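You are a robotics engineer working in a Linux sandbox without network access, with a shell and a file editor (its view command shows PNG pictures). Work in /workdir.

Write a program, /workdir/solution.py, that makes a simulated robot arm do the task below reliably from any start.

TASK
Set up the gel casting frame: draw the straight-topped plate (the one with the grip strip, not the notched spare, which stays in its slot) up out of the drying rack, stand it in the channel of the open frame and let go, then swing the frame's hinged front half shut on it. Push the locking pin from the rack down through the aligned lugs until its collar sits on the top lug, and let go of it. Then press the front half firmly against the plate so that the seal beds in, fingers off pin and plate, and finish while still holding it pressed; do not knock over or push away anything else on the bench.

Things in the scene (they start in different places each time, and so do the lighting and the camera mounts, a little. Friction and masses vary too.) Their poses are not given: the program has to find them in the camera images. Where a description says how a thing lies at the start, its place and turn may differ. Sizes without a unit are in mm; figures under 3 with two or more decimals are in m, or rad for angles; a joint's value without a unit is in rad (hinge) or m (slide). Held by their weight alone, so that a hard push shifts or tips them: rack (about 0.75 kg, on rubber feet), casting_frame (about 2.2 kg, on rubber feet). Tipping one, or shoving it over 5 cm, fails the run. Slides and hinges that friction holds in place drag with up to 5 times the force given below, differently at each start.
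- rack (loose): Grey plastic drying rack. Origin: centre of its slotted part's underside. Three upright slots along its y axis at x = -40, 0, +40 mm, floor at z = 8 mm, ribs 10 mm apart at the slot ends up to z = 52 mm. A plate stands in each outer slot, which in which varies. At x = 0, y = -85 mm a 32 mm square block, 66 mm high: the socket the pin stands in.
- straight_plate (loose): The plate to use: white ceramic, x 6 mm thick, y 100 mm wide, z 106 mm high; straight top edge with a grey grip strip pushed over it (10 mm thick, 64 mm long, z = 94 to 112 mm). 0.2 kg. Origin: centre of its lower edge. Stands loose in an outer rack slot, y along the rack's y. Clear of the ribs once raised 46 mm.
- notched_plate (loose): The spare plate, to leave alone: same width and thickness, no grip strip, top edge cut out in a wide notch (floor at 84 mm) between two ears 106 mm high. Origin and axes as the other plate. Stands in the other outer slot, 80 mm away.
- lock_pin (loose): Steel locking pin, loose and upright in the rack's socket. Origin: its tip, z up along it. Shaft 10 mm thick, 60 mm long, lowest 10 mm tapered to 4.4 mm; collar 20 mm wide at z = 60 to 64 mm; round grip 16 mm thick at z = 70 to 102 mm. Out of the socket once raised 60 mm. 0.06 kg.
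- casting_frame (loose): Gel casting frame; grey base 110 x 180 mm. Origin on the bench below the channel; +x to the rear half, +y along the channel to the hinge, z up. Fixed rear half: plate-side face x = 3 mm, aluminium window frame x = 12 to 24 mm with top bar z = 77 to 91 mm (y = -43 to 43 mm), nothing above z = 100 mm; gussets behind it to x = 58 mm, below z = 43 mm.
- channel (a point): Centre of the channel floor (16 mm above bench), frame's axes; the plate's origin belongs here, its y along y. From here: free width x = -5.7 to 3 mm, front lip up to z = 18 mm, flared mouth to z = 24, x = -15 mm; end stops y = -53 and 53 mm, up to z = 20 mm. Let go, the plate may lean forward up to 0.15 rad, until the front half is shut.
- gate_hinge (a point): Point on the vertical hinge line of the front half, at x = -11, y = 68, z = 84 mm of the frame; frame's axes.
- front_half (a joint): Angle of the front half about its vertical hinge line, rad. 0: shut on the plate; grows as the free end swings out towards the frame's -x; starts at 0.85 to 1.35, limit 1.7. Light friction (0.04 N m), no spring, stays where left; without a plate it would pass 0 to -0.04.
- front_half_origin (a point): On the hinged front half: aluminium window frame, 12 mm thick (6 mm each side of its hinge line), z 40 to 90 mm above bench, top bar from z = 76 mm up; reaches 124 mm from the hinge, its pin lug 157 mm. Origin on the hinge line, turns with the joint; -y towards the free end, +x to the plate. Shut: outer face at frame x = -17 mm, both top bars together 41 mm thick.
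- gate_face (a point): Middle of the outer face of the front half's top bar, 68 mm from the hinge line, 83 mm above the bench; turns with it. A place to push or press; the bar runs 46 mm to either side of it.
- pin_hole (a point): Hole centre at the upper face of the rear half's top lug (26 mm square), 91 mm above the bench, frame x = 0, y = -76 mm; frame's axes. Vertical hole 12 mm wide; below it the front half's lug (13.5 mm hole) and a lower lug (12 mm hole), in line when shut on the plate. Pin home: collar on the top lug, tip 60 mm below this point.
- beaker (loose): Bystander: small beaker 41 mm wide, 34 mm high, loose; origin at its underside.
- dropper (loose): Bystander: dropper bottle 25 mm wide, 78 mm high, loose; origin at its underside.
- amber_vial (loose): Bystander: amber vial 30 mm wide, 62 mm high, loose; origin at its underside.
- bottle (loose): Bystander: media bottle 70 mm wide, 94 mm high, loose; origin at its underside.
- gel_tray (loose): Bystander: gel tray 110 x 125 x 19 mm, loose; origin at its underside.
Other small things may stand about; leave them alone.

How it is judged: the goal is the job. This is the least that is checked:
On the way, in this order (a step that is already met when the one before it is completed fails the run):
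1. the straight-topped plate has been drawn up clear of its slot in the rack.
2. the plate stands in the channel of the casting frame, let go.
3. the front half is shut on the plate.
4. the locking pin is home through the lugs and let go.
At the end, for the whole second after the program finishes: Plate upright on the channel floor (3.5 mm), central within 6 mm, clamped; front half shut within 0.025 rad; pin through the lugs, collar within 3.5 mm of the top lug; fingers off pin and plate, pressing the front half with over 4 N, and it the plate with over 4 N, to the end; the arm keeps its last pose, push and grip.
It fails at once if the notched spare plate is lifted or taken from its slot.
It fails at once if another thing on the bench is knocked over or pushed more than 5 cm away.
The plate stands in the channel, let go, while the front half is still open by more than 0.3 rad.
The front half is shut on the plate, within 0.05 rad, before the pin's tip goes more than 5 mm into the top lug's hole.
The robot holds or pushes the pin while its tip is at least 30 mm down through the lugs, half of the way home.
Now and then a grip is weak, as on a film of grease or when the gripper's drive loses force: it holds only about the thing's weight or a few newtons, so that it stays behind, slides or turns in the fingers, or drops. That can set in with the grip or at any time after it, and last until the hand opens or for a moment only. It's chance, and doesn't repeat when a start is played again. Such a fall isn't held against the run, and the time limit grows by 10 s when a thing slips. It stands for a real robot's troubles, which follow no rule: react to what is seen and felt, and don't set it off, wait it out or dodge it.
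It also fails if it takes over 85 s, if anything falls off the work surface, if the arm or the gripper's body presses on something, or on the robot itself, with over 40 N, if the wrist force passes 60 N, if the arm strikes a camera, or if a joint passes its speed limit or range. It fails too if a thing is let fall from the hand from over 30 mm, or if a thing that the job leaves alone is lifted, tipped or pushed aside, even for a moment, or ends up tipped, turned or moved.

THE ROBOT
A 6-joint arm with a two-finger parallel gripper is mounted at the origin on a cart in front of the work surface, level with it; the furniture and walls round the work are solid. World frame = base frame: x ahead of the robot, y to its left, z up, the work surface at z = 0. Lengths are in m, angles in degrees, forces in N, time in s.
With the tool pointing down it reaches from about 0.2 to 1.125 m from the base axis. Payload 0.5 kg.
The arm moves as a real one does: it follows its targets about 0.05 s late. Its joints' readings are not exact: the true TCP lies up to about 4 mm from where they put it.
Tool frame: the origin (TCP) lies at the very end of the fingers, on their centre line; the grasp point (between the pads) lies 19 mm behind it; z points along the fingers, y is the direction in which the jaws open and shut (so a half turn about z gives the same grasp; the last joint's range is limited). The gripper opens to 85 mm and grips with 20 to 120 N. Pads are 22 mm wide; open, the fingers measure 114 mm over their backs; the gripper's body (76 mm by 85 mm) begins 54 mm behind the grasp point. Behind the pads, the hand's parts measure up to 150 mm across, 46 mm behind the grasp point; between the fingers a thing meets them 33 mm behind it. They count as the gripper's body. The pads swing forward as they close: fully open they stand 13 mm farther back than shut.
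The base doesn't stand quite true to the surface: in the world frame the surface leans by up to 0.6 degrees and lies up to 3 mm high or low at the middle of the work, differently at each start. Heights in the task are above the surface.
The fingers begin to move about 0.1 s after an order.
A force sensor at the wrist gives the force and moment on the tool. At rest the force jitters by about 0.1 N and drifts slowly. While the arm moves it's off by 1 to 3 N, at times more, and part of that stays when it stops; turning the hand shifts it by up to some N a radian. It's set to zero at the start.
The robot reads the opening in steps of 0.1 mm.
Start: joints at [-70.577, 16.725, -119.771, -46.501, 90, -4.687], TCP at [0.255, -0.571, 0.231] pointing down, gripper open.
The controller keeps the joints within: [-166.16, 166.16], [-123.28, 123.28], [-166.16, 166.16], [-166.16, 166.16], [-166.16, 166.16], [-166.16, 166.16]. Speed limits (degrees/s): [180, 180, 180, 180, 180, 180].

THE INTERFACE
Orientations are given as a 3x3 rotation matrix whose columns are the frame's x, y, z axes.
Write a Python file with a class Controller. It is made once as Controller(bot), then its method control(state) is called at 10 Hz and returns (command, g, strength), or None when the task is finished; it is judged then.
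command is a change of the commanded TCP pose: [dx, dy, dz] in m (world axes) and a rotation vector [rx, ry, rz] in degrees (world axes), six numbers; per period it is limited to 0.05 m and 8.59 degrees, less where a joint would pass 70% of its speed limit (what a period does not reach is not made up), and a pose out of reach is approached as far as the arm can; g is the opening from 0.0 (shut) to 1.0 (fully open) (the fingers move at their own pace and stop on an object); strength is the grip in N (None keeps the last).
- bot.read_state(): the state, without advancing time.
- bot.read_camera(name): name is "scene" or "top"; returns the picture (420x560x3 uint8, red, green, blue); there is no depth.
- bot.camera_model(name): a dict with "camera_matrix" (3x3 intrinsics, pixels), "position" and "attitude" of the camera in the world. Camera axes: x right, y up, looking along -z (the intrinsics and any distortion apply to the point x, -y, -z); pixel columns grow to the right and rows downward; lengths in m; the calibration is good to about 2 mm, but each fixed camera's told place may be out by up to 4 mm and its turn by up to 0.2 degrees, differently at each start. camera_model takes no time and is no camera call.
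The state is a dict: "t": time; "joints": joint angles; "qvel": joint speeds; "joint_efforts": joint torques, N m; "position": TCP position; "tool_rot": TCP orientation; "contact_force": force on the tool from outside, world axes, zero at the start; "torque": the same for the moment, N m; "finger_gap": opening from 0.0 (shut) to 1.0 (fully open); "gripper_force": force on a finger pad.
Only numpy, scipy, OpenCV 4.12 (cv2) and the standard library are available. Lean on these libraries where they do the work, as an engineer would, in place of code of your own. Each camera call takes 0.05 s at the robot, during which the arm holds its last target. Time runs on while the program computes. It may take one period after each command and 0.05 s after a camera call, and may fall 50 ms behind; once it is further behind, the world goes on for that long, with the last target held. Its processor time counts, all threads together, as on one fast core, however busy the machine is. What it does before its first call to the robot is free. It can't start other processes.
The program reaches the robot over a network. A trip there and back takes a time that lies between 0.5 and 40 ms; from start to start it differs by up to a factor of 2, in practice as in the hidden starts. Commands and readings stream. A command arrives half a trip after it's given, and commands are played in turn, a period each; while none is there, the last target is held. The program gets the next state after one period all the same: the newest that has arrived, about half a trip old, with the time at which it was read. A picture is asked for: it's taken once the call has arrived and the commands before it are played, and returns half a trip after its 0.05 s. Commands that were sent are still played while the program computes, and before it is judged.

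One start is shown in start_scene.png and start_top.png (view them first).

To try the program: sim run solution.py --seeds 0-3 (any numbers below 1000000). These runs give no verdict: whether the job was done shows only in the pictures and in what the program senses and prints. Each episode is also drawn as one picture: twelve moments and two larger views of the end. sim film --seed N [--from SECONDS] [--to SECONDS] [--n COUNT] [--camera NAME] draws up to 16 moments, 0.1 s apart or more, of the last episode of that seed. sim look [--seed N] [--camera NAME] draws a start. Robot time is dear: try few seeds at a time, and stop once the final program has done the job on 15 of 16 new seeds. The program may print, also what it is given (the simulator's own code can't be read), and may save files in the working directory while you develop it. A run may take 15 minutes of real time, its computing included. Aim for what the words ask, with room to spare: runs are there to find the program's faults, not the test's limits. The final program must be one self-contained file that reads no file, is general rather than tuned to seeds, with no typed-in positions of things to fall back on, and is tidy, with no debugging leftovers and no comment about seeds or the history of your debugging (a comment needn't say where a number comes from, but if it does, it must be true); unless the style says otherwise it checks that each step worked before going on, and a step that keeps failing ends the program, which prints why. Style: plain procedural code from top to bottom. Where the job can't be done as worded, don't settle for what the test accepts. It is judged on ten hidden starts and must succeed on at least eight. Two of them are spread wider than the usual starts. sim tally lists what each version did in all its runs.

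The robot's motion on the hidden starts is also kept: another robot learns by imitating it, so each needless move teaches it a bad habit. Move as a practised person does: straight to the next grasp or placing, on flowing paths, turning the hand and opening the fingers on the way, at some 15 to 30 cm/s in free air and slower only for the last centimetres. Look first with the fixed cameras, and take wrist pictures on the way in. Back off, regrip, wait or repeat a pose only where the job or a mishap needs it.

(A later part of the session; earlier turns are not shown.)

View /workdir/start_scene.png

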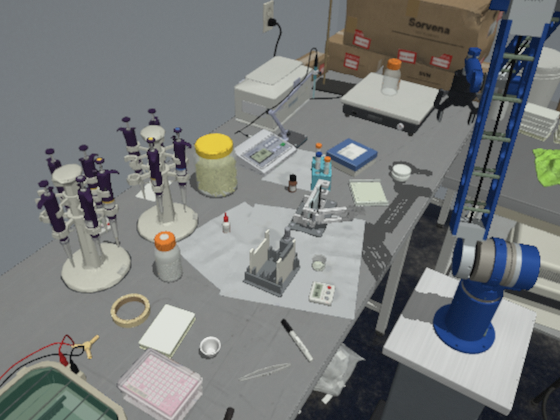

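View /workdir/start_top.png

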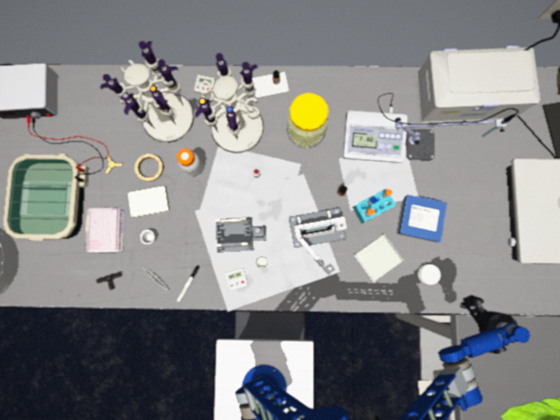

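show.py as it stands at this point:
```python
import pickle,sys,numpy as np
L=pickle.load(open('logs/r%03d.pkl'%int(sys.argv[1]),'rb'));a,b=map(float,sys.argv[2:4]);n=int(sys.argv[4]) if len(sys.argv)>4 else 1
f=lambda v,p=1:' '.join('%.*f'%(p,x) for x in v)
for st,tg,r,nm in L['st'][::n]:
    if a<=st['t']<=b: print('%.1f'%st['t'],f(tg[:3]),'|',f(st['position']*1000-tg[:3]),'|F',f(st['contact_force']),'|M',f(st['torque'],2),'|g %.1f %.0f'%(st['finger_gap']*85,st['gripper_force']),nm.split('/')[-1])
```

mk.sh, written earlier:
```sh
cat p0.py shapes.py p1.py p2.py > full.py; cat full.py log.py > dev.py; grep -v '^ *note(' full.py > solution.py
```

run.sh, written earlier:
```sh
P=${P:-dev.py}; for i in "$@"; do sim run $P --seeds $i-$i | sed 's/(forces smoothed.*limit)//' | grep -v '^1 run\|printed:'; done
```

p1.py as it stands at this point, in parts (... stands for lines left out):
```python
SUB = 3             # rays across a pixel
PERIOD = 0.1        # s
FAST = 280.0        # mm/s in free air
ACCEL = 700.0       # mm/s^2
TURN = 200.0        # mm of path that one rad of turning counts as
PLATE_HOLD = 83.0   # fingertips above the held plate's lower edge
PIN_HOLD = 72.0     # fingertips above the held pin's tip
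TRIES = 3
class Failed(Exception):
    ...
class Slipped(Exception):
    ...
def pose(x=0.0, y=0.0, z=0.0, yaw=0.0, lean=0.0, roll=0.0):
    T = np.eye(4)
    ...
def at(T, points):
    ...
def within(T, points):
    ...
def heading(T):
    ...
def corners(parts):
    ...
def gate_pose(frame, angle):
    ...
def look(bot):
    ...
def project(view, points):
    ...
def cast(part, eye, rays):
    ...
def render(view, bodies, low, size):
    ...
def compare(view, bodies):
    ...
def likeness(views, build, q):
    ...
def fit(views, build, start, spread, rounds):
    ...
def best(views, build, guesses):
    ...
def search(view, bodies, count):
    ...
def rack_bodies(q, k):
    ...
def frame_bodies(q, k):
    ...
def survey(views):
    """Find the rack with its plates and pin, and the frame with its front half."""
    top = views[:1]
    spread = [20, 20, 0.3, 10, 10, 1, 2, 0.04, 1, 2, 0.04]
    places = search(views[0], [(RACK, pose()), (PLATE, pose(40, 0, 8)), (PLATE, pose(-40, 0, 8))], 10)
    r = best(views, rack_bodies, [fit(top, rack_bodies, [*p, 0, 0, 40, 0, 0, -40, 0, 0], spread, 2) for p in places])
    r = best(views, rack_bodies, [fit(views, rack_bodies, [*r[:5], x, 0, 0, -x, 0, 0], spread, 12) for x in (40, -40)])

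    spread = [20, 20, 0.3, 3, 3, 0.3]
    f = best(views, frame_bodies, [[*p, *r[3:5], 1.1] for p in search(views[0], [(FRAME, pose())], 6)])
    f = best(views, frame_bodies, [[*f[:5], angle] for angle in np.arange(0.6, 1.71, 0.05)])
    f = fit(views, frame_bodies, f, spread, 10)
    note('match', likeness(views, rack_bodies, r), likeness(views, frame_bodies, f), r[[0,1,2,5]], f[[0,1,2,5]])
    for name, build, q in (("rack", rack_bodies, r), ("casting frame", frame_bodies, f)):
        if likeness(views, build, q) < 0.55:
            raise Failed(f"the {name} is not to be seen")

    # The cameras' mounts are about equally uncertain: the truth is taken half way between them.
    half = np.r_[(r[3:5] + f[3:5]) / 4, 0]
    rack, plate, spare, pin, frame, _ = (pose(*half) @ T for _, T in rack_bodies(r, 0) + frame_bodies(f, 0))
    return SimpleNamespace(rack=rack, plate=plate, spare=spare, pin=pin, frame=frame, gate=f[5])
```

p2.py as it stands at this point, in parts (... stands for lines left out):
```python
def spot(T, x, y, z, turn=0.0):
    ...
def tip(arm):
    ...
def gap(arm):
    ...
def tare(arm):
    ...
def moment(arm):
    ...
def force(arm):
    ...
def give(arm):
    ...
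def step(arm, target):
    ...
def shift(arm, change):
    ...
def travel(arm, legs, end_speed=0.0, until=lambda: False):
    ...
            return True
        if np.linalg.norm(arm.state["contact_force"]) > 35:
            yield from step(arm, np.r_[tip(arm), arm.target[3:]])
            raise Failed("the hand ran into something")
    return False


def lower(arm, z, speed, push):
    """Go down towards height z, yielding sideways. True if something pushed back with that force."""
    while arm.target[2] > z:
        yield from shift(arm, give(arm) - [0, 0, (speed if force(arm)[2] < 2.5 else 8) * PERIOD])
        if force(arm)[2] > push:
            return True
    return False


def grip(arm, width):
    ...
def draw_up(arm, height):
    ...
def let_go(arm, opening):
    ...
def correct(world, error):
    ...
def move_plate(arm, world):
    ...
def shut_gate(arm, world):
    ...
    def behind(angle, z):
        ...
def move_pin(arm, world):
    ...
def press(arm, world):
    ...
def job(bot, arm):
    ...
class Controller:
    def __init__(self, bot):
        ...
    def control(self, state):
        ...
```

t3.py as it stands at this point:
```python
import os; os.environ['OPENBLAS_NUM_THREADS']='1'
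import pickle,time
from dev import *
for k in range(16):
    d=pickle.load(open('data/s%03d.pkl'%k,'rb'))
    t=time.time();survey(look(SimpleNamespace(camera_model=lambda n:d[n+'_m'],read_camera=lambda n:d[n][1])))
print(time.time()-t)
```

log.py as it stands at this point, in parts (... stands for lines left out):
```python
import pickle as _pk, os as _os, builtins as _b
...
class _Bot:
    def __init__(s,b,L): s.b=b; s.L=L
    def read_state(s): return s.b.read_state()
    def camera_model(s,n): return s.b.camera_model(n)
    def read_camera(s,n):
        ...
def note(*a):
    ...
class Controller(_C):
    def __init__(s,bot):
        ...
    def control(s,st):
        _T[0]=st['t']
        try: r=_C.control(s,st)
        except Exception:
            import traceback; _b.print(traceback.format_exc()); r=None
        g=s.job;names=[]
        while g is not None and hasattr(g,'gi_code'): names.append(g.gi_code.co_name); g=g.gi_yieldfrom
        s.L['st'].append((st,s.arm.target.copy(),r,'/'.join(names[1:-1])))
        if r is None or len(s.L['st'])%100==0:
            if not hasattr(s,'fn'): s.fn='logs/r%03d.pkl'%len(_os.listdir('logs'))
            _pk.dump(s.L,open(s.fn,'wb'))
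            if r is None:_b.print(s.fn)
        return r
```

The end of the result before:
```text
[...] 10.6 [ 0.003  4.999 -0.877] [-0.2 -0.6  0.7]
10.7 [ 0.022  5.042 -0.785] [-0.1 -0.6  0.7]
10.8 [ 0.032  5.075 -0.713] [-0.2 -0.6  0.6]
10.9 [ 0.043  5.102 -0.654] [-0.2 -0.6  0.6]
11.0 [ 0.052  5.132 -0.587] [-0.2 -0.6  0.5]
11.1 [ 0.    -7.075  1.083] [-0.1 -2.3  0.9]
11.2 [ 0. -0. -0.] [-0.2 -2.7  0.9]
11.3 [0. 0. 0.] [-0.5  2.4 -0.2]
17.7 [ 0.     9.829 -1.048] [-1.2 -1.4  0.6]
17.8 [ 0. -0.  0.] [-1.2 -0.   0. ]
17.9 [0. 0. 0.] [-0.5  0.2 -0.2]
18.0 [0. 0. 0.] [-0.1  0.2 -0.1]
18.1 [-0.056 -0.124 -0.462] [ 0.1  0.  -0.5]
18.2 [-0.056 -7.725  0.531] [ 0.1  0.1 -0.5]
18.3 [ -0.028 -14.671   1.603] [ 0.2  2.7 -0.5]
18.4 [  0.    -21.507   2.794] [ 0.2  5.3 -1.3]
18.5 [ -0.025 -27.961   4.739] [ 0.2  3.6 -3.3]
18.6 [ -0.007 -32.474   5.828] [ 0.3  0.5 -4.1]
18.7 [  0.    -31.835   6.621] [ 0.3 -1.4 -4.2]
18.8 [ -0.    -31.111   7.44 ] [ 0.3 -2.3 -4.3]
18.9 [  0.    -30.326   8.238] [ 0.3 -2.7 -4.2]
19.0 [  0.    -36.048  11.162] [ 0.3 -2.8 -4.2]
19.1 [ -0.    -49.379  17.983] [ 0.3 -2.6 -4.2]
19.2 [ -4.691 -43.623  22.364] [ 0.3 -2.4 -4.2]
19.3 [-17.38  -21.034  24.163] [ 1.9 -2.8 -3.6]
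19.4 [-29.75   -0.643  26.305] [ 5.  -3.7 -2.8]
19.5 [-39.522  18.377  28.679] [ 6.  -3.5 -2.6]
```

```bash
cd /workdir; python3 - <<'E'
s=open('p1.py').read()
i=s.index("    # The cameras' mounts")
s=s[:i]+'''    # The cameras' mounts are about equally uncertain: the truth is taken half way between them.
    offset = np.r_[(r[3:5] + f[3:5]) / 4, 0]
    _, plate, _, pin, frame, _ = (pose(*offset) @ T for _, T in rack_bodies(r, 0) + frame_bodies(f, 0))
    return SimpleNamespace(plate=plate, pin=pin, frame=frame, gate=f[5], rack_fit=r, frame_fit=f, offset=offset)


def find_plate(views, world):
    """Pose of a plate that has slipped and still stands, in the frame or in the rack."""
    def at_frame(k):
        return frame_bodies(world.frame_fit, k)

    def at_rack(k):
        return [body for body in rack_bodies(world.rack_fit, k) if body[0] is not PLATE]

    places = [(at_frame, [x, 0, z, lean, 0]) for x, z in ((-1, 16), (-5, 36)) for lean in (-0.12, 0, 0.08)]
    places += [(at_rack, [world.rack_fit[5], 0, z, lean, 0]) for z in (8, 38) for lean in (-0.06, 0.06)]
    found = []
    for stand, start in places:
        def build(q, k):
            bodies = stand(k)
            return bodies + [(PLATE, bodies[0][1] @ pose(*q[:3], 0, *q[3:]))]

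        q = fit(views, build, start, [2, 4, 8, 0.1, 0.1], 8)
        gain = likeness(views, build, q) - likeness(views, lambda _, k: stand(k), None)
        found.append((gain, pose(*world.offset) @ build(q, 0)[-1][1]))
        note('   find', gain, q)
    gain, plate = max(found, key=lambda item: item[0])
    if gain < 0.04:
        raise Failed("the plate has fallen over, and lying flat it is too wide for the fingers")
    return plate
'''
s=s.replace('''TRIES = 3
''','''CARRY = 235.0       # fingertip height at which a held thing clears the rack and the frame
UP = np.array([0.0, 0.0, 1.0, 0.0])
TRIES = 4
''')
open('p1.py','w').write(s)

s=open('p2.py').read()
i=s.index("def lower(");j=s.index("class Controller")
s=s[:i].replace("> 35:","> 32:")+'''def lower(arm, line, z, speed, push, yielding=True):
    """Go down the vertical through line to height z. True if something pushed back with that force first.

    When yielding, line is moved along with the side force.
    """
    while arm.target[2] > z:
        if yielding:
            line[:3] += give(arm)
        trim = np.clip(0.6 * (line[:2] - tip(arm)[:2]), -1.5, 1.5)  # against the joints' friction
        sink = (speed if force(arm)[2] < 2.5 else 8) * PERIOD
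        yield from step(arm, np.r_[line[:2] + trim, arm.target[2] - sink, arm.target[3]])
        if force(arm)[2] > push:
            return True
    return False


def grip(arm, least, most):
    """Close lightly, so that hand and thing line up without a shove. True if the gap ends within the bounds."""
    tare(arm)
    arm.opening, arm.strength = 0, 20
    for _ in range(12):
        before = gap(arm)
        yield from shift(arm, give(arm))
        if gap(arm) < most and before - gap(arm) < 0.5:
            break
    note('grip', gap(arm), force(arm), arm.state['gripper_force'])
    return least < gap(arm) < most


def let_go(arm, opening):
    """Take the load off and open the fingers."""
    arm.holding, arm.opening = False, opening
    yield from shift(arm, [0, 0, tip(arm)[2] - arm.target[2]])
    for _ in range(20):
        if gap(arm) > opening - 12:
            return
        yield from step(arm, arm.target)
    raise Failed("the fingers do not open")


def draw_out(arm, name, hold, widths, height):
    """Take a thing at the hand pose hold and draw it straight up; take it again if it stays behind."""
    arm.opening = 40
    outward = np.r_[hold[:2] / np.linalg.norm(hold[:2]), 0]
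    legs = [(hold + 95 * UP, FAST), (hold + 32 * UP, FAST), (hold, 80)]
    for _ in range(TRIES):
        yield from travel(arm, legs)
        arm.holding = yield from grip(arm, *widths)
        if arm.holding:
            taken, ticks = tip(arm), 0
            try:
                while arm.target[2] < hold[2] + height:
                    arm.strength, ticks = min(arm.strength + 12, 80), ticks + 1
                    lead = outward * (ticks in (2, 3))  # joint friction pulls the hand inward as it starts to rise
                    yield from shift(arm, give(arm) + lead + [0, 0, min(25 * ticks, 120) * PERIOD])
                return taken
            except Slipped:
                print(f"The {name} stayed behind.")
        yield from let_go(arm, 40)
        legs = [(hold, 80)]
    raise Failed(f"the {name} can't be gripped")


# ---------------------------------------------------------------- the steps of the job

def touch_rear_half(arm, world, y):
    """Carry the plate in before the rear half and touch it. That tells the cameras' error across the channel."""
    frame, seat = world.frame, 16 + PLATE_HOLD
    yield from travel(arm, [(np.r_[arm.target[:2], CARRY, arm.target[3]], FAST), (spot(frame, -7, y, CARRY), FAST),
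                            (spot(frame, -7, y, seat + 95), FAST), (spot(frame, -7, y, seat + 68), 70)], end_speed=30)
    tare(arm)
    for _ in range(22):
        sink = 2.0 if arm.target[2] > seat + 50 and force(arm)[2] < 3 else 0.0
        yield from shift(arm, frame[:3, :3] @ [1.0, 0, -sink])
        touch = -force(arm) @ frame[:3, 0]
        if touch > 0.8:
            break
    else:
        raise Failed("the plate does not meet the frame's rear half")
    error = frame[:3, 0] * (within(frame, tip(arm))[0] - touch / 3.5)
    note('rear', error @ frame[:3, 0], touch, arm.state['gripper_force'])
    world.offset += error
    for T in (world.plate, world.pin, world.frame):
        T[:3, 3] += error


def seat_plate(arm, frame, y):
    """Lower the plate on to the channel's floor."""
    seat = 16 + PLATE_HOLD
    for x in (-0.8, -1.2, -0.4, -1.8, -0.8, -1.2):
        line = spot(frame, x, y, 0)
        stopped = (yield from lower(arm, line, seat + 10, 28, 6, yielding=False)) \\
            or (yield from lower(arm, line, seat - 25, 18, 4))
        height = tip(arm)[2] - seat
        note('down', within(frame, tip(arm)) - [0, y, seat], force(arm) @ frame[:3, :3], arm.state['gripper_force'])
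        if height < 8:
            return

        # Stopped short: the plate is on the channel's rim, or has slid down in the fingers and is seated.
        load = (arm.loads[-1] - arm.zero)[:3] @ frame[:3, :3]
        corner = (moment(arm) @ frame[:3, 0] - 263 * load[1]) / load[2]
        yield from travel(arm, [(spot(frame, x, y, seat + height + 7), 40)])
        for _ in range(12):
            yield from shift(arm, -0.8 * frame[:3, 0])
            if force(arm) @ frame[:3, 0] > 3 or within(frame, tip(arm))[0] < -5.5:
                break
        behind_lip = force(arm) @ frame[:3, 0] > 3
        note('lip', behind_lip, corner, within(frame, tip(arm)), force(arm))
        if not behind_lip and abs(corner) > 25:
            y -= 3 * np.sign(corner)
        line = spot(frame, x, y, arm.target[2])
        yield from travel(arm, [(line, 12)])
        if behind_lip and (yield from lower(arm, line, seat - 25, 18, 4)):
            return
    raise Failed("the plate does not go into the channel")


def place_plate(bot, arm, world):
    frame = world.frame
    for _ in range(TRIES):
        taken = yield from draw_out(arm, "plate", spot(world.plate, 0, 0, PLATE_HOLD), (8, 14), 50)
        try:
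            yield from touch_rear_half(arm, world, (taken - world.plate[:3, 3]) @ world.plate[:3, 1])
            yield from seat_plate(arm, frame, (taken - world.plate[:3, 3]) @ world.plate[:3, 1])
            yield from let_go(arm, 40)
            yield from travel(arm, [(arm.target + 38 * UP, 180)], end_speed=150)
            return
        except Slipped:
            print("The plate slipped out of the fingers.")

        # Swing out of the top camera's way and see where it is.
        above = np.r_[arm.target[:2], CARRY + 5, arm.target[3]]
        aside = np.r_[at(pose(yaw=-0.6), frame[:3, 3] * 0.85)[:2], above[2:]]
        yield from travel(arm, [(above, FAST), (aside, FAST)])
        world.plate = find_plate(look(bot), world)
        if np.all(abs(within(frame, at(world.plate, [[0, -50, 0], [0, 50, 0]])) - [[0, -50, 16], [0, 50, 16]]) < 9):
            return
    raise Failed("the plate keeps slipping")


def shut_gate(arm, world):
    """Push the front half round with the sides of the shut fingers until it is felt to close on the plate."""
    frame = world.frame

    def behind(angle, z):
        return np.r_[at(gate_pose(frame, angle), [-17, -95, z]), spot(frame, 0, 0, 0, np.pi / 2 - angle)[3]]

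    arm.opening, arm.strength = 0, 40
    start = world.gate + 0.17
    legs = [(arm.target + 22 * UP, FAST)] if arm.target[2] < 170 else []
    legs += [(behind(start, 150), FAST), (behind(start, 100), FAST), (behind(start, 76), 120)]
    legs += [(behind(angle, 76), FAST) for angle in np.linspace(world.gate, 0.05, 12)]
    yield from travel(arm, legs, end_speed=20)
    tare(arm)
    for _ in range(16):
        yield from shift(arm, frame[:3, 0])
        push = -force(arm) @ frame[:3, 0]
        beyond = within(frame, tip(arm))[0] + 28
        if push > (3.5 if beyond > -2 else 8):
            break
    note('gate', beyond, push)
    if push < 3.5 or not -3 < beyond < 5:
        raise Failed("the front half does not shut on the plate")
    frame[:3, 3] += frame[:3, 0] * beyond
    away = arm.target - np.r_[12 * frame[:3, 0], 0]
    yield from travel(arm, [(away + 8 * UP, 100), (away + 40 * UP, FAST), (away + 70 * UP, FAST)], end_speed=150)


def enter_pin(arm, frame, y):
    """Carry the pin to the lugs and press it down as far as it goes. True if that is as far as home."""
    home = 31 + PIN_HOLD
    legs = [(np.r_[arm.target[:2], CARRY, arm.target[3]], FAST), (spot(frame, 0.7, y, CARRY), FAST),
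            (spot(frame, 0.7, y, home + 92), FAST)]
    yield from travel(arm, legs, end_speed=50)
    tare(arm)
    for dx, dy in ((0, 0), (0, -4), (0, 4), (0, -8), (0, 8), (4, -2), (-4, -2), (4, 3), (-4, 3)):
        line = spot(frame, 0.7 + dx, y + dy, tip(arm)[2] + 5)
        if dx or dy:
            yield from travel(arm, [(np.r_[arm.target[:2], line[2:]], 50), (line, 20)])
        for z, speed in ((home + 68, 50), (home + 47, 25), (home + 6, 50), (home - 18, 20)):
            stopped = yield from lower(arm, line, z, speed, 6)
            if stopped:
                break
        height = tip(arm)[2] - home
        note('pin', within(frame, tip(arm)) - [0.7, y, home], force(arm) @ frame[:3, :3], arm.state['gripper_force'])
        if height < 48:
            return stopped and abs(height) < 5
    raise Failed("the pin does not find the hole")


def push_pin(arm, frame, y):
    """Push a pin that stands in the lugs home by its top, with the fingers shut."""
    line = spot(frame, 0, y, max(tip(arm)[2] + 38, 150))
    yield from travel(arm, [(np.r_[arm.target[:2], line[2:]], 150)])
    arm.opening = 0
    while gap(arm) > 20 and arm.state["t"] < 90:
        yield from step(arm, arm.target)
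    yield from travel(arm, [(line - UP, 150)])
    tare(arm)
    stopped = yield from lower(arm, line, 118, 30, 8, yielding=False)
    note('push', stopped, tip(arm)[2])
    if stopped and tip(arm)[2] > 142:
        raise Failed("the pin is stuck in the lugs")
    return stopped


def place_pin(bot, arm, world):
    frame, pin = world.frame, world.pin
    hold = np.r_[at(pin, [0, 0, PIN_HOLD]), spot(frame, 0, 0, 0)[3]]
    for _ in range(TRIES):
        taken = yield from draw_out(arm, "pin", hold, (13, 22), 62)
        y = (taken - pin[:3, 3]) @ frame[:3, 1] - 77
        try:
            home = yield from enter_pin(arm, frame, y)
            yield from let_go(arm, 40)
            if home:
                return
        except Slipped:
            print("The pin slipped out of the fingers.")
            if np.linalg.norm(tip(arm)[:2] - hold[:2]) < 40:
                continue
        if (yield from push_pin(arm, frame, y)):
            return
        raise Failed("the pin has fallen on to the bench")
    raise Failed("the pin keeps slipping")


def press(arm, frame):
    """Squeeze the two top bars together, with the plate's top edge free between the fingers."""
    above = np.r_[arm.target[:2], 150, arm.target[3]]
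    legs = [(above, FAST), (spot(frame, 3.5, 0, 150), FAST), (spot(frame, 3.5, 0, 105), FAST), (spot(frame, 3.5, 0, 77), 80)]
    arm.opening = 62
    yield from travel(arm, legs)
    for _ in range(TRIES):
        if not (yield from grip(arm, 38.6, 43)):
            raise Failed("the two halves are not shut on the plate")
        arm.strength = 32
        for _ in range(4):
            yield from shift(arm, give(arm))
        note('press', gap(arm), arm.state['gripper_force'], within(frame, tip(arm)), force(arm))
        if arm.state["gripper_force"] > 18:
            return
        print("The squeeze is weak.")
        yield from let_go(arm, 62)
    raise Failed("the squeeze stays weak")


def job(bot, arm):
    world = survey(look(bot))
    yield [0.0] * 6, 1.0, None
    jaws = -np.asarray(arm.state["tool_rot"])[:, 1]
    arm.target = np.r_[tip(arm), np.arctan2(jaws[1], jaws[0])]
    yield from place_plate(bot, arm, world)
    yield from shut_gate(arm, world)
    yield from place_pin(bot, arm, world)
    yield from press(arm, world.frame)
    print("Done: plate seated, front half shut, pin home, seal pressed.")


'''+s[j:]
open('p2.py','w').write(s)
E
sh mk.sh; cat > t4.py <<'E'
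import os; os.environ['OPENBLAS_NUM_THREADS']='1'
import pickle,time,glob,sys,dev
from dev import *
dev.note=lambda *a:0
out=[]
def best(views,build,G):
    s=np.array([likeness(views,build,q) for q in G]);b=G[s.argmax()]
    if len(G)<12: out.append('%.2f/%.2f(%d)'%(s.max(),np.sort(s)[-2],s.argmax()))
    return b
dev.best=best
for f in sys.argv[1:]:
    d=pickle.load(open(f,'rb'));out.clear()
    if 'm' in d: b=SimpleNamespace(camera_model=lambda n:d['m'][n],read_camera=lambda n:[p[2] for p in d['pics'] if p[1]==n][0])
    else: b=SimpleNamespace(camera_model=lambda n:d[n+'_m'],read_camera=lambda n:d[n][1])
    w=survey(look(b));print(f,*out,'%.2f'%w.gate)
E
python3 t4.py data/*
```

```text
data/s000.pkl 0.56/0.46(0) 0.89/0.79(0) 0.66/0.37(0) 0.92
data/s001.pkl 0.64/0.57(0) 0.82/0.74(1) 0.66/0.39(0) 0.98
data/s002.pkl 0.60/0.45(0) 0.85/0.74(0) 0.65/0.36(0) 1.11
data/s003.pkl 0.61/0.50(0) 0.88/0.80(0) 0.61/0.40(0) 1.34
data/s004.pkl 0.61/0.53(0) 0.88/0.80(1) 0.58/0.37(0) 1.32
data/s005.pkl 0.70/0.56(0) 0.88/0.78(0) 0.66/0.42(0) 0.98
data/s006.pkl 0.68/0.52(0) 0.84/0.73(0) 0.54/0.29(0) 0.91
data/s007.pkl 0.70/0.67(0) 0.90/0.81(1) 0.61/0.39(0) 0.93
data/s008.pkl 0.60/0.45(0) 0.87/0.79(0) 0.50/0.39(0) 0.93
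data/s009.pkl 0.57/0.44(0) 0.83/0.73(0) 0.62/0.32(0) 1.24
data/s010.pkl 0.70/0.59(0) 0.87/0.78(1) 0.65/0.37(0) 1.27
data/s011.pkl 0.59/0.45(0) 0.83/0.74(1) 0.52/0.42(0) 0.94
data/s012.pkl 0.66/0.61(0) 0.91/0.82(1) 0.60/0.36(0) 1.34
data/s013.pkl 0.74/0.69(0) 0.90/0.79(1) 0.63/0.34(0) 1.23
data/s014.pkl 0.66/0.64(0) 0.86/0.74(1) 0.60/0.40(0) 1.30
data/s015.pkl 0.72/0.67(0) 0.89/0.79(1) 0.49/0.40(0) 1.30
```

```bash
cd /workdir; python3 - <<'E'
s=open('p1.py').read()
a=s.index("    r = best(views, rack_bodies, [fit(top");b=s.index("    spread = [20, 20, 0.3, 3")
s=s[:a]+'''    racks = [fit(top, rack_bodies, [*p, 0, 0, 40, 0, 0, -40, 0, 0], spread, 2) for p in places]
    racks.sort(key=lambda q: -likeness(top, rack_bodies, q))
    r = best(views, rack_bodies, [fit(views, rack_bodies, q, spread, 5) for q in racks[:3]])
    offsets = [[*r[:3], x, y, *r[5:]] for x in range(-16, 17, 8) for y in range(-16, 17, 8)]
    r = max([r] + offsets, key=lambda q: compare(views[1], rack_bodies(q, 1)).match)
    r = best(views, rack_bodies, [fit(views, rack_bodies, [*r[:5], x, 0, 0, -x, 0, 0], spread, 8) for x in (40, -40)])

'''+s[b:]
open('p1.py','w').write(s)
s=open('p2.py').read()
s=s.replace('''    while gap(arm) > 20 and arm.state["t"] < 90:
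''','''    for _ in range(4 if gap(arm) > 5 else 0):
''')
open('p2.py','w').write(s)
s=open('log.py').read()
s=s.replace("        if r is None or len","""        if r is not None and _os.path.exists('inject.txt'):
            ph,n,dur,w=open('inject.txt').read().split()
            if ph in names or hasattr(s,'c'): s.c=getattr(s,'c',0)+1
            if int(n)<=getattr(s,'c',0)<int(n)+int(dur): r=(r[0],float(w)/85,r[2]); note('INJECT',st['position'][2])
        if r is None or len""")
open('log.py','w').write(s)
s=open('t4.py').read()
s=s.replace("    w=survey","    if os.environ.get('J'): d['scene_m']['position']+=np.random.uniform(-.008,.008,3)*[1,1,.3]\n    w=survey").replace("'%.2f'%w.gate","'%.2f'%w.gate,w.frame_fit[:2].round(1),w.rack_fit[[0,1,3,4]].round(1)")
open('t4.py','w').write(s)
E
sh mk.sh; J=1 python3 t4.py data/*; sh run.sh 9 10 11 12 13 14
```

```text
data/s000.pkl 0.89/0.61(0) 0.89/0.80(0) 0.65/0.37(0) 0.92 [ 597.3 -160.8] [ 5.043e+02  6.730e+01 -3.100e+00 -1.000e-01]
data/s001.pkl 0.63/0.52(0) 0.82/0.74(1) 0.66/0.40(0) 0.98 [ 653.  -164.8] [588.3 126.3   6.9   6.6]
data/s002.pkl 0.61/0.47(0) 0.85/0.75(0) 0.65/0.36(0) 1.11 [ 685.7 -131.3] [562.5 142.8 -13.5  13.5]
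data/s003.pkl 0.64/0.52(0) 0.88/0.78(0) 0.60/0.40(0) 1.34 [ 511.9 -119.7] [470.4 139.7  -1.8  13.7]
data/s004.pkl 0.80/0.62(0) 0.88/0.79(1) 0.58/0.37(0) 1.32 [ 548.  -155.2] [617.8  61.2   6.5  -7. ]
data/s005.pkl 0.89/0.61(0) 0.88/0.77(0) 0.66/0.42(0) 0.98 [499.9 -78. ] [636.1 162.2   2.4   6. ]
data/s006.pkl 0.83/0.59(0) 0.84/0.73(0) 0.54/0.29(0) 0.91 [ 648.2 -159.3] [646.8  73.2   5.6  -5.4]
data/s007.pkl 0.80/0.68(0) 0.91/0.81(1) 0.61/0.39(0) 0.93 [549.2 -67.5] [ 5.506e+02  2.041e+02 -4.000e-01  7.300e+00]
data/s008.pkl 0.68/0.53(0) 0.87/0.79(0) 0.50/0.39(0) 0.93 [ 622.2 -119.7] [503.8 153.3   6.4   6.9]
data/s009.pkl 0.53/0.42(0) 0.83/0.73(0) 0.61/0.32(0) 1.24 [ 496.3 -162.7] [585.9  98.8 -15.9  11. ]
data/s010.pkl 0.77/0.77(0) 0.87/0.78(1) 0.66/0.37(0) 1.27 [532.6 -92.5] [536.3 181.1  -2.5  -0.8]
data/s011.pkl 0.74/0.43(0) 0.83/0.73(1) 0.52/0.42(0) 0.94 [ 663.2 -119.5] [550.7 194.6   1.3  -2.3]
data/s012.pkl 0.68/0.65(0) 0.91/0.82(1) 0.60/0.35(0) 1.34 [691.9 -41. ] [561.1 217.2   7.  -11.5]
data/s013.pkl 0.78/0.76(0) 0.90/0.78(1) 0.63/0.34(0) 1.23 [511.7 -77.5] [6.199e+02 2.113e+02 6.000e-01 2.100e+00]
data/s014.pkl 0.73/0.73(0) 0.76/0.60(0) 0.60/0.40(0) 1.30 [ 560.3 -124.2] [598.1 208.6   7.6  -6.4]
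data/s015.pkl 0.79/0.72(0) 0.89/0.79(1) 0.50/0.40(0) 1.30 [664.  -66.2] [609.4 179.2  -8.2   3.9]
seed 9: ran (33.39 s, 1.37 s of it while the program computed)
  peaks : {'wrist_N': 13.62, 'joint_speed': 0.43}
    0.0 match 0.83 0.79 [585.86  98.82   0.37  39.27] [ 496.33 -162.69    0.16    1.24]
    5.9 grip 9.54 [-1.07  0.16  2.01] 24.36
    9.9 rear 1.12 3.57 80.43
    14.5 down [ 0.94  0.33 11.81] [-6.64  0.36  5.26] 81.22
    15.7 lip True 52.47 [ -6.09   0.75 119.4 ] [3.84 0.49 1.98]
    21.5 gate 0.33 6.01
    24.8 grip 15.13 [-1.38 -0.25  3.41] 23.85
    29.6 pin [ 0.09 -0.41  1.6 ] [-0.67  0.57  7.53] 79.26
    31.7 grip 40.3 [-2.25  0.26  5.57] 21.53
    32.1 press 39.9 33.58 [ 3.68  0.77 77.28] [-0.57 -0.77  3.77]
    Done: plate seated, front half shut, pin home, seal pressed.
    logs/r010.pkl
seed 9 drawn, picture: /workdir/pics/film_27_9.png
seed 10: ran (24.57 s, 1.45 s of it while the program computed)
  peaks : {'wrist_N': 19.56, 'joint_speed': 0.44}
    0.0 match 0.76 0.83 [535.99 180.99  -3.15  39.6 ] [532.59 -92.47   0.12   1.27]
    6.1 grip 9.64 [ 1.75  0.01 -1.23] 21.85
    9.9 rear 1.46 1.48 80.0
    12.2 down [ 0.48 -0.34 -0.75] [-6.37  4.01 17.84] 82.54
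    16.1 gate 0.63 5.29
    19.9 grip 0.0 [-0.   -0.01  0.45] 0.0
    20.9 grip 0.0 [0.01 0.   0.08] 0.0
    21.9 grip 0.0 [ 0.02 -0.   -0.06] 0.0
    22.9 grip 0.0 [ 0.08 -0.03 -0.06] 0.0
    Stopped: the pin can't be gripped.
    logs/r011.pkl
seed 10 drawn, picture: /workdir/pics/film_28_10.png
seed 11: ran (30.87 s, 1.46 s of it while the program computed)
  peaks : {'wrist_N': 12.59, 'joint_speed': 0.42}
    0.0 match 0.83 0.71 [550.64 194.63  -0.08 -38.55] [ 663.17 -119.47   -0.23    0.94]
    6.2 grip 10.46 [ 3.65 -0.25 -1.26] 19.86
    10.5 rear 4.69 1.8 80.32
    11.7 down [ 0.98  0.29 21.23] [-3.63 -0.   11.65] 81.63
    12.8 lip False 37.78 [ -5.53  -0.46 128.42] [-0.    0.01 -0.46]
    14.7 down [-0.35 -0.67  2.58] [-2.79  1.04  7.89] 81.1
    18.7 gate 4.07 5.0
    22.0 grip 15.03 [-1.16 -0.24  2.76] 23.9
    27.1 pin [ 0.63 -0.77  2.06] [-5.33  0.96  8.98] 80.03
    29.2 grip 40.2 [-4.37  0.9   8.58] 21.94
    29.6 press 39.9 33.35 [ 3.58  0.83 77.53] [-2.08  0.51  8.47]
    Done: plate seated, front half shut, pin home, seal pressed.
    logs/r012.pkl
seed 11 drawn, picture: /workdir/pics/film_29_11.png
seed 12: ran (28.47 s, 1.25 s of it while the program computed)
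  peaks : {'wrist_N': 13.81, 'joint_speed': 0.43}
    0.0 match 0.91 0.86 [561.14 217.21   0.01 -39.9 ] [691.86 -41.04  -0.24   1.34]
    6.0 grip 9.75 [ 2.01  0.07 -2.18] 20.03
    9.9 rear 1.36 1.9 82.97
    11.6 down [ 0.12 -0.27  9.44] [-3.93 -2.46 10.62] 84.34
    12.1 lip True 43.55 [ -2.1    0.35 110.2 ] [ 5.63 -1.23 -0.66]
    16.7 gate 0.3 5.68
    19.9 grip 15.13 [-2.02 -0.38  4.12] 24.01
    24.7 pin [0.21 1.23 1.99] [-1.26  0.02  7.69] 79.3
    26.8 grip 40.2 [0.29 0.89 1.2 ] 23.78
    27.2 press 40.0 33.95 [ 3.59  0.93 77.01] [-0.6   1.62  3.4 ]
    Done: plate seated, front half shut, pin home, seal pressed.
    logs/r013.pkl
seed 12 drawn, picture: /workdir/pics/film_30_12.png
seed 13: ran (28.81 s, 1.49 s of it while the program computed)
  peaks : {'wrist_N': 16.04, 'joint_speed': 0.45}
    0.0 match 0.9 0.85 [619.92 211.33   0.06 -39.86] [511.75 -77.53  -0.3    1.23]
    6.3 grip 9.64 [ 1.88  0.17 -1.56] 20.94
    10.3 rear 1.91 2.72 80.16
    12.5 down [-0.2   0.09 -0.57] [-3.15  0.69  9.78] 81.58
    16.5 gate 0.9 5.67
    19.9 grip 15.13 [-2.94  0.27  5.65] 23.97
    25.0 pin [ 0.41 -0.19 -0.18] [-4.03  2.04 11.1 ] 79.52
    27.1 grip 40.3 [-1.82 -0.44  5.38] 21.7
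    27.5 press 40.0 33.71 [ 3.52 -0.48 77.22] [-0.58 -0.71  4.6 ]
    Done: plate seated, front half shut, pin home, seal pressed.
    logs/r014.pkl
seed 13 drawn, picture: /workdir/pics/film_31_13.png
seed 14: ran (24.87 s, 1.36 s of it while the program computed)
  peaks : {'wrist_N': 13.68, 'joint_speed': 0.42}
    0.0 match 0.76 0.8 [598.07 208.59  -2.72  39.69] [ 560.26 -124.25    0.06    1.3 ]
    6.1 grip 9.64 [ 1.33  0.64 -1.56] 19.89
    10.1 rear 1.6 1.59 80.51
    12.3 down [ 0.14 -0.56  1.69] [-4.71  2.98 13.2 ] 82.42
    16.3 gate 0.81 5.22
    20.2 grip 0.0 [0.04 0.05 0.17] 0.0
    21.2 grip 0.0 [-0.02  0.02  0.02] 0.0
    22.2 grip 0.0 [ 0.05  0.04 -0.07] 0.0
    23.2 grip 0.0 [0.01 0.01 0.05] 0.0
    Stopped: the pin can't be gripped.
    logs/r015.pkl
seed 14 drawn, picture: /workdir/pics/film_32_14.png
```

```bash
cd /workdir; python3 show.py 10 5.8 6.8; python3 show.py 10 9.6 17.5 2; echo; python3 show.py 13 5.9 7;python3 show.py 13 7 9.6 3; python3 show.py 13 9.6 12.8; echo;  python3 show.py 12 10.2 12;  python3 show.py 12 17 18.9 2
```

```text
5.9 620.2 115.3 93.5 | -0.3 1.1 -2.6 |F -1.0 0.3 1.7 |M 0.05 0.24 -0.02 |g 9.5 24 shift
6.0 621.2 115.6 98.5 | -1.2 0.6 -7.6 |F -0.6 0.9 1.8 |M 0.18 0.14 -0.01 |g 9.4 34 shift
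6.1 622.7 115.9 106.0 | -3.8 -0.2 -14.7 |F 5.1 0.9 -4.3 |M 0.34 -1.11 0.23 |g 9.2 46 shift
6.2 623.0 116.0 116.0 | -5.2 -0.6 -20.3 |F 1.8 1.0 -4.4 |M 0.28 -0.57 0.14 |g 9.0 58 shift
6.3 623.0 116.0 128.0 | -4.1 -0.5 -22.7 |F -0.2 -0.2 -2.8 |M 0.01 0.00 0.00 |g 8.8 69 shift
6.4 623.0 116.0 140.0 | -2.9 -0.4 -21.8 |F -0.4 -0.2 -3.8 |M 0.01 -0.01 -0.00 |g 8.6 80 shift
6.5 623.0 116.0 152.0 | -1.4 -0.3 -19.5 |F 0.8 -0.2 -2.6 |M 0.01 -0.01 0.00 |g 8.6 80 shift
6.6 623.0 116.0 167.4 | -0.6 -0.2 -21.6 |F -0.2 0.3 -3.0 |M 0.01 -0.01 0.01 |g 8.6 80 travel
6.7 623.0 116.0 189.7 | -0.8 -0.2 -30.6 |F -0.5 0.4 -3.6 |M 0.02 0.01 0.01 |g 8.6 80 travel
6.8 621.6 113.2 211.6 | 0.1 2.6 -35.3 |F -0.2 -0.2 -4.3 |M 0.02 0.02 -0.01 |g 8.6 80 travel
9.7 495.5 -159.3 149.0 | -3.3 0.5 0.5 |F -0.8 -0.6 -2.7 |M 0.04 0.02 0.00 |g 8.6 80 shift
9.9 491.8 -159.9 146.2 | 2.8 1.0 2.3 |F -3.7 -1.2 -1.7 |M -0.05 0.83 0.13 |g 8.6 80 lower
10.1 491.6 -159.8 142.6 | 3.3 0.9 4.9 |F -6.8 -1.5 2.2 |M -0.03 1.45 0.22 |g 8.6 81 lower
10.3 491.5 -159.8 141.0 | 3.4 0.7 3.8 |F -6.9 -1.9 2.7 |M -0.07 1.60 0.24 |g 8.6 81 lower
10.5 491.6 -159.8 139.4 | 3.4 0.7 3.9 |F -6.9 -1.9 2.6 |M -0.12 1.60 0.24 |g 8.6 81 lower
10.7 491.6 -159.8 137.8 | 3.4 0.7 3.9 |F -7.1 -2.2 2.6 |M -0.11 1.64 0.25 |g 8.6 81 lower
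10.9 491.6 -159.8 136.2 | 3.4 0.8 3.9 |F -7.1 -2.2 3.0 |M -0.12 1.66 0.26 |g 8.6 81 lower
11.1 491.6 -159.8 134.6 | 3.3 0.7 3.8 |F -7.4 -1.9 3.0 |M -0.12 1.67 0.26 |g 8.6 81 lower
11.3 491.6 -159.8 133.0 | 3.3 0.7 3.8 |F -7.2 -2.0 3.0 |M -0.11 1.68 0.25 |g 8.6 81 lower
11.5 491.6 -159.8 131.4 | 3.3 0.8 3.8 |F -7.5 -2.3 3.4 |M -0.11 1.69 0.27 |g 8.6 81 lower
11.7 491.6 -159.8 129.8 | 3.3 0.8 3.8 |F -8.0 -2.2 3.0 |M -0.10 1.71 0.26 |g 8.6 81 lower
11.9 491.6 -159.8 128.2 | 3.2 0.8 3.8 |F -7.9 -2.0 3.2 |M -0.10 1.71 0.29 |g 8.6 81 lower
12.1 491.6 -159.8 126.6 | 3.2 0.8 3.7 |F -7.9 -2.1 3.1 |M -0.09 1.72 0.28 |g 8.6 81 lower
12.3 491.6 -159.8 125.0 | 3.2 0.8 3.7 |F -7.6 -2.0 3.4 |M -0.09 1.73 0.27 |g 8.6 81 lower
12.5 491.6 -159.8 123.4 | 3.2 0.8 3.7 |F -8.2 -1.8 3.3 |M -0.07 1.73 0.29 |g 8.6 81 lower
12.7 491.7 -159.8 121.8 | 3.2 0.8 3.7 |F -7.9 -2.1 3.5 |M -0.07 1.73 0.29 |g 8.6 81 lower
12.9 491.7 -159.8 120.2 | 3.1 0.9 3.6 |F -7.8 -2.1 3.2 |M -0.07 1.71 0.27 |g 8.6 81 lower
13.1 491.7 -159.8 118.6 | 3.1 0.9 3.5 |F -8.1 -1.8 3.1 |M -0.08 1.71 0.29 |g 8.6 81 lower
13.3 491.7 -159.8 117.0 | 3.0 0.9 3.5 |F -7.9 -2.1 3.2 |M -0.07 1.71 0.29 |g 8.6 81 lower
13.5 491.7 -159.8 115.4 | 3.0 0.9 3.5 |F -8.3 -1.7 2.7 |M -0.08 1.71 0.28 |g 8.6 81 lower
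13.7 491.8 -159.9 113.8 | 2.9 0.9 3.4 |F -7.9 -1.9 2.6 |M -0.09 1.69 0.28 |g 8.6 81 lower
13.9 491.8 -159.9 112.2 | 2.9 1.0 3.3 |F -7.9 -1.9 2.4 |M -0.10 1.65 0.28 |g 8.6 81 lower
14.1 491.8 -159.9 110.6 | 2.8 1.0 3.2 |F -8.1 -1.6 2.5 |M -0.10 1.68 0.28 |g 8.6 81 lower
14.3 491.8 -159.9 109.0 | 2.8 1.0 3.2 |F -8.1 -1.8 2.2 |M -0.11 1.66 0.28 |g 8.6 81 lower
14.5 491.3 -159.8 111.4 | 3.2 0.9 -0.6 |F -7.2 -2.2 2.9 |M -0.14 1.53 0.26 |g 8.6 81 travel
14.7 492.8 -159.5 117.8 | 0.3 1.6 -7.5 |F -0.0 -0.6 -2.7 |M 0.06 -0.05 -0.00 |g 8.6 80 travel
14.9 491.3 -159.8 117.8 | 1.9 1.9 -1.9 |F -0.5 -0.6 -2.1 |M 0.02 0.01 0.00 |g 8.6 80 shift
15.1 489.7 -160.0 117.8 | 3.6 0.4 0.7 |F -0.4 -0.2 -2.8 |M 0.01 0.01 -0.01 |g 8.6 80 shift
15.3 488.1 -160.3 117.8 | 3.2 -0.4 1.3 |F 0.1 -0.7 -2.6 |M 0.01 -0.00 -0.00 |g 8.6 80 shift
15.5 486.5 -160.5 117.8 | 2.4 -0.2 1.3 |F 1.2 -0.4 -1.4 |M 0.06 -0.43 0.07 |g 8.6 81 shift
15.7 486.6 -160.5 117.8 | 1.1 -0.4 1.6 |F 3.0 0.2 -0.4 |M 0.13 -0.88 0.12 |g 8.6 81 travel
15.9 488.7 -160.2 117.8 | -1.2 -0.8 1.6 |F 3.3 0.2 0.0 |M 0.13 -0.95 0.13 |g 8.6 81 travel
16.1 490.8 -159.8 117.8 | -3.4 -1.1 1.6 |F 3.0 0.6 1.2 |M 0.16 -0.94 0.13 |g 8.6 81 travel
16.3 492.3 -159.6 117.8 | -3.5 -1.4 1.9 |F 0.5 -0.6 -1.8 |M 0.01 -0.26 0.05 |g 8.6 80 travel
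16.5 494.2 -159.1 116.0 | -3.5 -1.0 2.9 |F -0.8 -0.5 -1.6 |M -0.02 0.06 -0.01 |g 8.6 80 lower
16.7 492.9 -159.7 112.4 | -0.1 0.4 3.0 |F -0.7 -0.2 -3.0 |M 0.06 0.03 0.00 |g 8.6 80 lower
16.9 491.2 -159.2 109.8 | 3.0 -0.8 2.9 |F -3.8 -1.2 0.7 |M 0.07 0.89 0.16 |g 8.6 81 lower
17.1 491.7 -159.5 106.2 | 1.5 0.0 4.2 |F -0.2 -0.8 -2.2 |M 0.03 0.01 -0.02 |g 8.6 80 lower
17.3 492.0 -159.6 102.6 | 0.8 0.4 3.6 |F -0.3 -1.0 -2.4 |M 0.02 -0.00 -0.01 |g 8.6 80 lower
17.5 492.1 -159.8 99.0 | 0.4 0.7 3.4 |F -0.5 -0.6 -2.0 |M 0.03 -0.00 0.00 |g 8.6 80 lower

6.0 521.4 213.9 93.5 | -0.6 0.4 -2.6 |F 1.8 0.6 -2.1 |M 0.00 -0.47 0.11 |g 9.7 20 shift
6.1 522.6 214.3 98.5 | -1.8 -0.0 -7.6 |F 2.4 0.5 -2.0 |M -0.02 -0.65 0.15 |g 9.4 35 shift
6.2 523.9 214.7 106.0 | -4.4 -0.8 -14.5 |F 3.0 0.6 -2.9 |M 0.10 -0.81 0.17 |g 9.2 45 shift
6.3 524.2 214.7 116.0 | -4.9 -0.9 -19.3 |F 1.3 0.9 -2.8 |M 0.00 -0.58 0.11 |g 9.1 57 shift
6.4 524.2 214.7 128.0 | -4.0 -0.6 -21.7 |F 0.3 0.4 -2.9 |M -0.01 -0.01 0.02 |g 8.9 68 shift
6.5 524.2 214.7 140.0 | -2.9 -0.2 -21.1 |F 0.4 0.1 -2.9 |M -0.01 -0.03 0.02 |g 8.7 80 shift
6.6 524.2 214.7 152.0 | -2.2 -0.1 -20.0 |F -0.9 0.6 -2.7 |M -0.01 -0.04 0.02 |g 8.7 80 shift
6.7 524.2 214.7 167.2 | -2.3 -0.1 -22.9 |F -0.3 0.1 -1.9 |M -0.02 -0.02 0.02 |g 8.7 80 travel
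6.8 524.2 214.7 189.2 | -2.6 -0.2 -32.1 |F 0.1 0.7 -1.6 |M -0.03 -0.03 0.03 |g 8.7 80 travel
6.9 525.7 212.2 211.1 | -4.7 2.2 -36.9 |F 0.3 0.6 -2.2 |M -0.02 -0.01 0.02 |g 8.7 80 travel
7.0 531.4 203.1 225.6 | -9.5 10.5 -29.0 |F 0.0 2.7 -2.2 |M 0.02 -0.01 0.02 |g 8.7 80 travel
7.1 541.6 187.0 233.5 | -15.7 22.1 -16.3 |F 1.0 1.6 -2.7 |M 0.04 -0.00 0.03 |g 8.7 80 travel
7.4 584.6 118.6 235.0 | -24.8 37.2 5.2 |F -0.5 0.2 -0.7 |M -0.03 -0.01 0.03 |g 8.7 80 travel
7.7 628.1 49.5 235.0 | -24.9 36.7 6.3 |F 0.1 0.8 -1.7 |M -0.03 -0.02 0.02 |g 8.7 80 travel
8.0 670.8 -18.2 233.7 | -24.0 35.6 8.0 |F -0.7 1.2 -1.6 |M -0.03 -0.01 0.04 |g 8.7 80 travel
8.3 685.4 -41.5 203.9 | -3.6 4.0 25.6 |F 1.0 -0.5 -1.7 |M -0.12 -0.08 0.02 |g 9.5 25 travel
8.6 685.4 -41.5 179.6 | 1.2 -0.8 11.9 |F -0.8 0.9 -2.4 |M -0.05 0.00 0.02 |g 8.3 83 travel
8.9 686.4 -41.8 165.0 | -0.7 -0.4 5.8 |F -0.1 1.2 -2.3 |M -0.04 -0.03 0.03 |g 8.3 83 shift
9.2 689.3 -42.5 159.0 | -2.9 0.2 2.7 |F 0.1 0.6 -2.4 |M -0.05 -0.03 0.03 |g 8.3 83 shift
9.5 692.2 -43.2 153.0 | -3.4 0.5 2.2 |F -0.1 0.9 -1.9 |M -0.02 -0.02 0.02 |g 8.3 83 shift
9.7 694.2 -43.7 149.0 | -2.0 0.6 3.3 |F 0.1 0.9 -2.0 |M -0.03 -0.04 0.01 |g 8.3 83 shift
9.8 695.1 -43.9 149.0 | -1.7 0.6 1.4 |F -0.0 0.7 -2.1 |M -0.04 -0.03 0.02 |g 8.3 83 shift
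9.9 692.1 -42.8 146.2 | 2.1 -0.6 2.7 |F -2.0 1.0 -0.9 |M 0.06 0.40 0.10 |g 8.3 83 lower
10.0 691.8 -42.7 143.4 | 2.8 -0.7 5.5 |F -4.1 1.5 -0.9 |M 0.14 0.96 0.20 |g 8.3 83 lower
10.1 691.8 -42.8 142.6 | 2.7 -0.6 5.3 |F -4.6 1.0 1.5 |M 0.25 1.08 0.22 |g 8.3 83 lower
10.2 692.1 -42.8 139.8 | 2.1 -0.5 5.7 |F -2.5 1.8 -0.5 |M 0.22 0.56 0.13 |g 8.3 83 lower
10.3 692.1 -42.8 137.0 | 1.9 -0.5 6.6 |F -2.1 1.5 -0.4 |M 0.17 0.47 0.13 |g 8.3 83 lower
10.4 692.3 -42.8 134.2 | 1.4 -0.5 6.0 |F -0.6 1.0 -1.6 |M 0.01 0.10 0.04 |g 8.3 83 lower
10.5 692.5 -42.8 131.4 | 0.9 -0.4 5.4 |F -0.0 1.1 -1.9 |M -0.04 -0.03 0.03 |g 8.3 83 lower
10.6 692.7 -42.8 128.6 | 0.5 -0.4 5.0 |F 0.1 0.8 -1.8 |M -0.03 -0.02 0.02 |g 8.3 83 lower
10.7 692.7 -42.9 125.8 | 0.3 -0.4 4.9 |F -0.2 1.0 -1.8 |M -0.04 -0.02 0.03 |g 8.3 83 lower
10.8 692.8 -42.9 123.0 | 0.2 -0.3 4.9 |F 0.1 0.3 -1.9 |M -0.03 -0.03 0.03 |g 8.3 83 lower
10.9 692.8 -42.9 120.2 | 0.1 -0.3 4.9 |F 0.0 0.9 -1.9 |M -0.03 -0.01 0.03 |g 8.3 83 lower
11.0 692.8 -42.9 117.4 | 0.2 -0.3 4.9 |F -0.1 1.1 -1.8 |M -0.04 -0.06 0.01 |g 8.3 83 lower
11.1 692.8 -42.9 114.6 | 0.2 -0.4 5.0 |F 0.4 0.7 -1.8 |M -0.06 -0.06 0.05 |g 8.3 83 lower
11.2 692.8 -42.9 111.8 | 0.2 -0.3 5.0 |F 0.4 0.5 -2.3 |M -0.05 -0.10 0.04 |g 8.3 83 lower
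11.3 692.8 -42.9 109.0 | 0.2 -0.3 5.0 |F 0.1 0.6 -1.9 |M -0.06 -0.13 0.04 |g 8.3 83 lower
11.4 692.8 -42.9 107.2 | 0.2 -0.3 4.0 |F 0.0 1.0 -2.3 |M -0.07 -0.13 0.03 |g 8.3 83 lower
11.5 692.8 -42.8 105.4 | 0.1 -0.4 3.3 |F -0.7 0.1 0.2 |M -0.17 -0.02 0.08 |g 8.3 83 lower
11.6 692.8 -42.9 107.9 | 0.9 -0.6 0.6 |F -4.3 -1.8 8.4 |M -0.38 0.99 0.17 |g 8.3 84 travel
11.7 692.8 -42.9 110.9 | 1.0 -0.6 -2.4 |F -5.7 -1.8 9.8 |M -0.39 1.28 0.22 |g 8.3 85 travel
11.8 692.8 -43.0 113.9 | 0.9 -0.6 -5.5 |F -4.7 -2.0 10.8 |M -0.46 0.99 0.19 |g 8.3 85 travel
11.9 692.9 -43.0 115.4 | 0.0 -0.3 -6.9 |F 0.3 -1.2 3.4 |M -0.38 -0.22 0.06 |g 8.3 84 travel
12.0 692.1 -42.8 115.4 | -0.3 -0.3 -6.7 |F 4.4 0.0 -3.0 |M -0.25 -1.30 0.24 |g 8.3 83 shift
12.1 692.9 -43.0 115.4 | -1.4 -0.1 -5.2 |F 4.7 -0.6 -2.9 |M -0.32 -1.32 0.25 |g 8.3 83 travel
12.2 694.8 -43.2 113.6 | -3.3 0.2 -2.0 |F 5.0 -0.6 -3.2 |M -0.35 -1.36 0.28 |g 8.3 83 lower
12.3 695.5 -43.4 111.8 | -3.6 0.3 0.4 |F 3.2 -0.4 -3.1 |M -0.27 -1.00 0.21 |g 8.3 83 lower
12.4 694.9 -43.3 110.0 | -2.0 0.1 2.9 |F 1.0 0.6 -2.4 |M -0.09 -0.27 0.07 |g 8.3 83 lower
12.5 694.9 -43.3 108.2 | -1.8 0.1 4.7 |F 0.6 0.6 -2.4 |M -0.09 -0.24 0.05 |g 8.3 83 lower
12.6 694.1 -43.2 106.4 | -0.4 -0.1 6.7 |F -2.8 1.2 -0.9 |M 0.05 0.49 0.13 |g 8.3 83 lower
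12.7 694.1 -43.2 111.7 | 0.0 0.1 0.0 |F -7.2 1.6 2.5 |M 0.30 1.30 0.32 |g 8.3 84 shift
12.8 694.1 -43.2 111.7 | 0.1 0.2 -0.7 |F -6.6 2.3 1.1 |M 0.37 1.23 0.31 |g 8.3 83 let_go

10.3 667.7 -118.3 149.0 | -1.7 -1.2 0.7 |F -0.7 0.4 -1.8 |M 0.00 -0.00 -0.02 |g 8.5 80 shift
10.4 668.7 -118.5 149.0 | -1.3 -1.3 1.1 |F -1.0 0.6 -2.2 |M -0.00 -0.01 -0.00 |g 8.5 80 shift
10.5 667.3 -116.2 146.2 | 1.3 -3.8 4.2 |F -2.4 0.5 -1.2 |M -0.03 0.43 0.06 |g 8.5 80 lower
10.6 667.1 -116.7 143.4 | 1.8 -2.4 6.2 |F -1.9 0.2 -1.6 |M -0.08 0.31 0.05 |g 8.5 80 lower
10.7 666.5 -117.4 140.6 | 3.3 -0.5 7.6 |F -4.4 0.8 0.5 |M 0.09 0.89 0.12 |g 8.5 80 lower
10.8 666.6 -117.4 137.8 | 3.0 -0.4 7.5 |F -3.4 0.8 -0.4 |M 0.19 0.63 0.11 |g 8.5 80 lower
10.9 667.0 -117.5 135.0 | 2.0 -0.2 6.9 |F -1.9 0.7 -1.2 |M 0.07 0.22 0.02 |g 8.5 80 lower
11.0 667.1 -117.6 132.2 | 1.6 -0.1 6.4 |F -0.8 0.7 -1.4 |M 0.02 0.06 0.00 |g 8.5 80 lower
11.1 667.2 -117.6 129.4 | 1.4 -0.0 6.1 |F -1.1 0.5 -1.5 |M -0.01 -0.01 -0.02 |g 8.5 80 lower
11.2 667.4 -117.6 126.6 | 0.9 0.1 5.8 |F -1.0 0.9 -1.7 |M -0.01 -0.00 -0.02 |g 8.5 80 lower
11.3 667.5 -117.7 123.8 | 0.6 0.2 5.6 |F -0.6 0.3 -1.9 |M -0.02 -0.01 -0.01 |g 8.5 80 lower
11.4 667.5 -117.7 121.0 | 0.7 0.4 5.6 |F -0.9 0.6 -1.7 |M 0.01 -0.00 0.00 |g 8.5 80 lower
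11.5 667.5 -117.7 118.2 | 0.7 0.3 5.5 |F -0.9 0.7 -2.0 |M -0.01 -0.01 -0.01 |g 8.5 80 lower
11.6 667.5 -117.7 115.4 | 0.6 0.3 5.6 |F -1.8 0.3 0.5 |M 0.04 0.10 -0.00 |g 8.5 81 lower
11.7 667.6 -117.7 118.6 | 2.0 -0.0 1.7 |F -4.5 -0.9 10.0 |M 0.19 0.81 0.10 |g 8.5 82 travel
11.8 667.6 -117.6 122.0 | 2.2 -0.4 -2.0 |F -5.4 -0.3 11.4 |M 0.42 1.05 0.14 |g 8.5 82 travel
11.9 667.7 -117.6 125.5 | 1.7 -0.4 -5.6 |F -3.9 -1.2 11.7 |M 0.23 0.56 0.07 |g 8.5 82 travel
12.0 667.7 -117.6 127.2 | 0.4 0.2 -6.9 |F 0.3 0.4 4.2 |M 0.18 -0.41 -0.08 |g 8.5 82 travel
17.2 608.2 -120.5 76.0 | -13.8 17.3 4.2 |F -0.5 -0.8 0.5 |M 0.02 0.33 -0.01 |g 0.0 1 travel
17.4 623.9 -132.2 76.0 | -13.0 11.5 4.3 |F -1.4 0.2 0.3 |M -0.07 0.31 -0.01 |g 0.0 1 travel
17.6 630.6 -136.0 76.0 | -5.2 5.2 4.5 |F 0.2 -0.4 0.4 |M -0.12 0.25 -0.01 |g 0.0 1 travel
17.8 632.5 -136.4 76.0 | -1.5 2.6 4.4 |F 0.6 0.4 1.5 |M 0.04 0.15 0.00 |g 0.0 0 shift
18.0 634.5 -136.9 76.0 | -1.2 1.2 2.6 |F 0.2 1.0 0.9 |M 0.11 0.15 -0.00 |g -0.0 0 shift
18.2 636.4 -137.3 76.0 | -1.3 0.1 1.4 |F 0.3 1.0 1.0 |M 0.17 0.14 0.02 |g 0.0 1 shift
18.4 638.4 -137.8 76.0 | -1.3 -0.3 1.1 |F 0.2 1.3 1.1 |M 0.19 0.17 0.01 |g 0.0 1 shift
18.6 640.3 -138.3 76.0 | -1.5 -0.4 1.1 |F -2.0 1.8 2.9 |M 0.29 0.58 0.04 |g 0.0 2 shift
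18.8 631.6 -136.2 83.5 | 7.4 -2.5 -6.5 |F -6.4 3.1 7.9 |M 0.52 1.33 0.05 |g -0.0 4 travel
```

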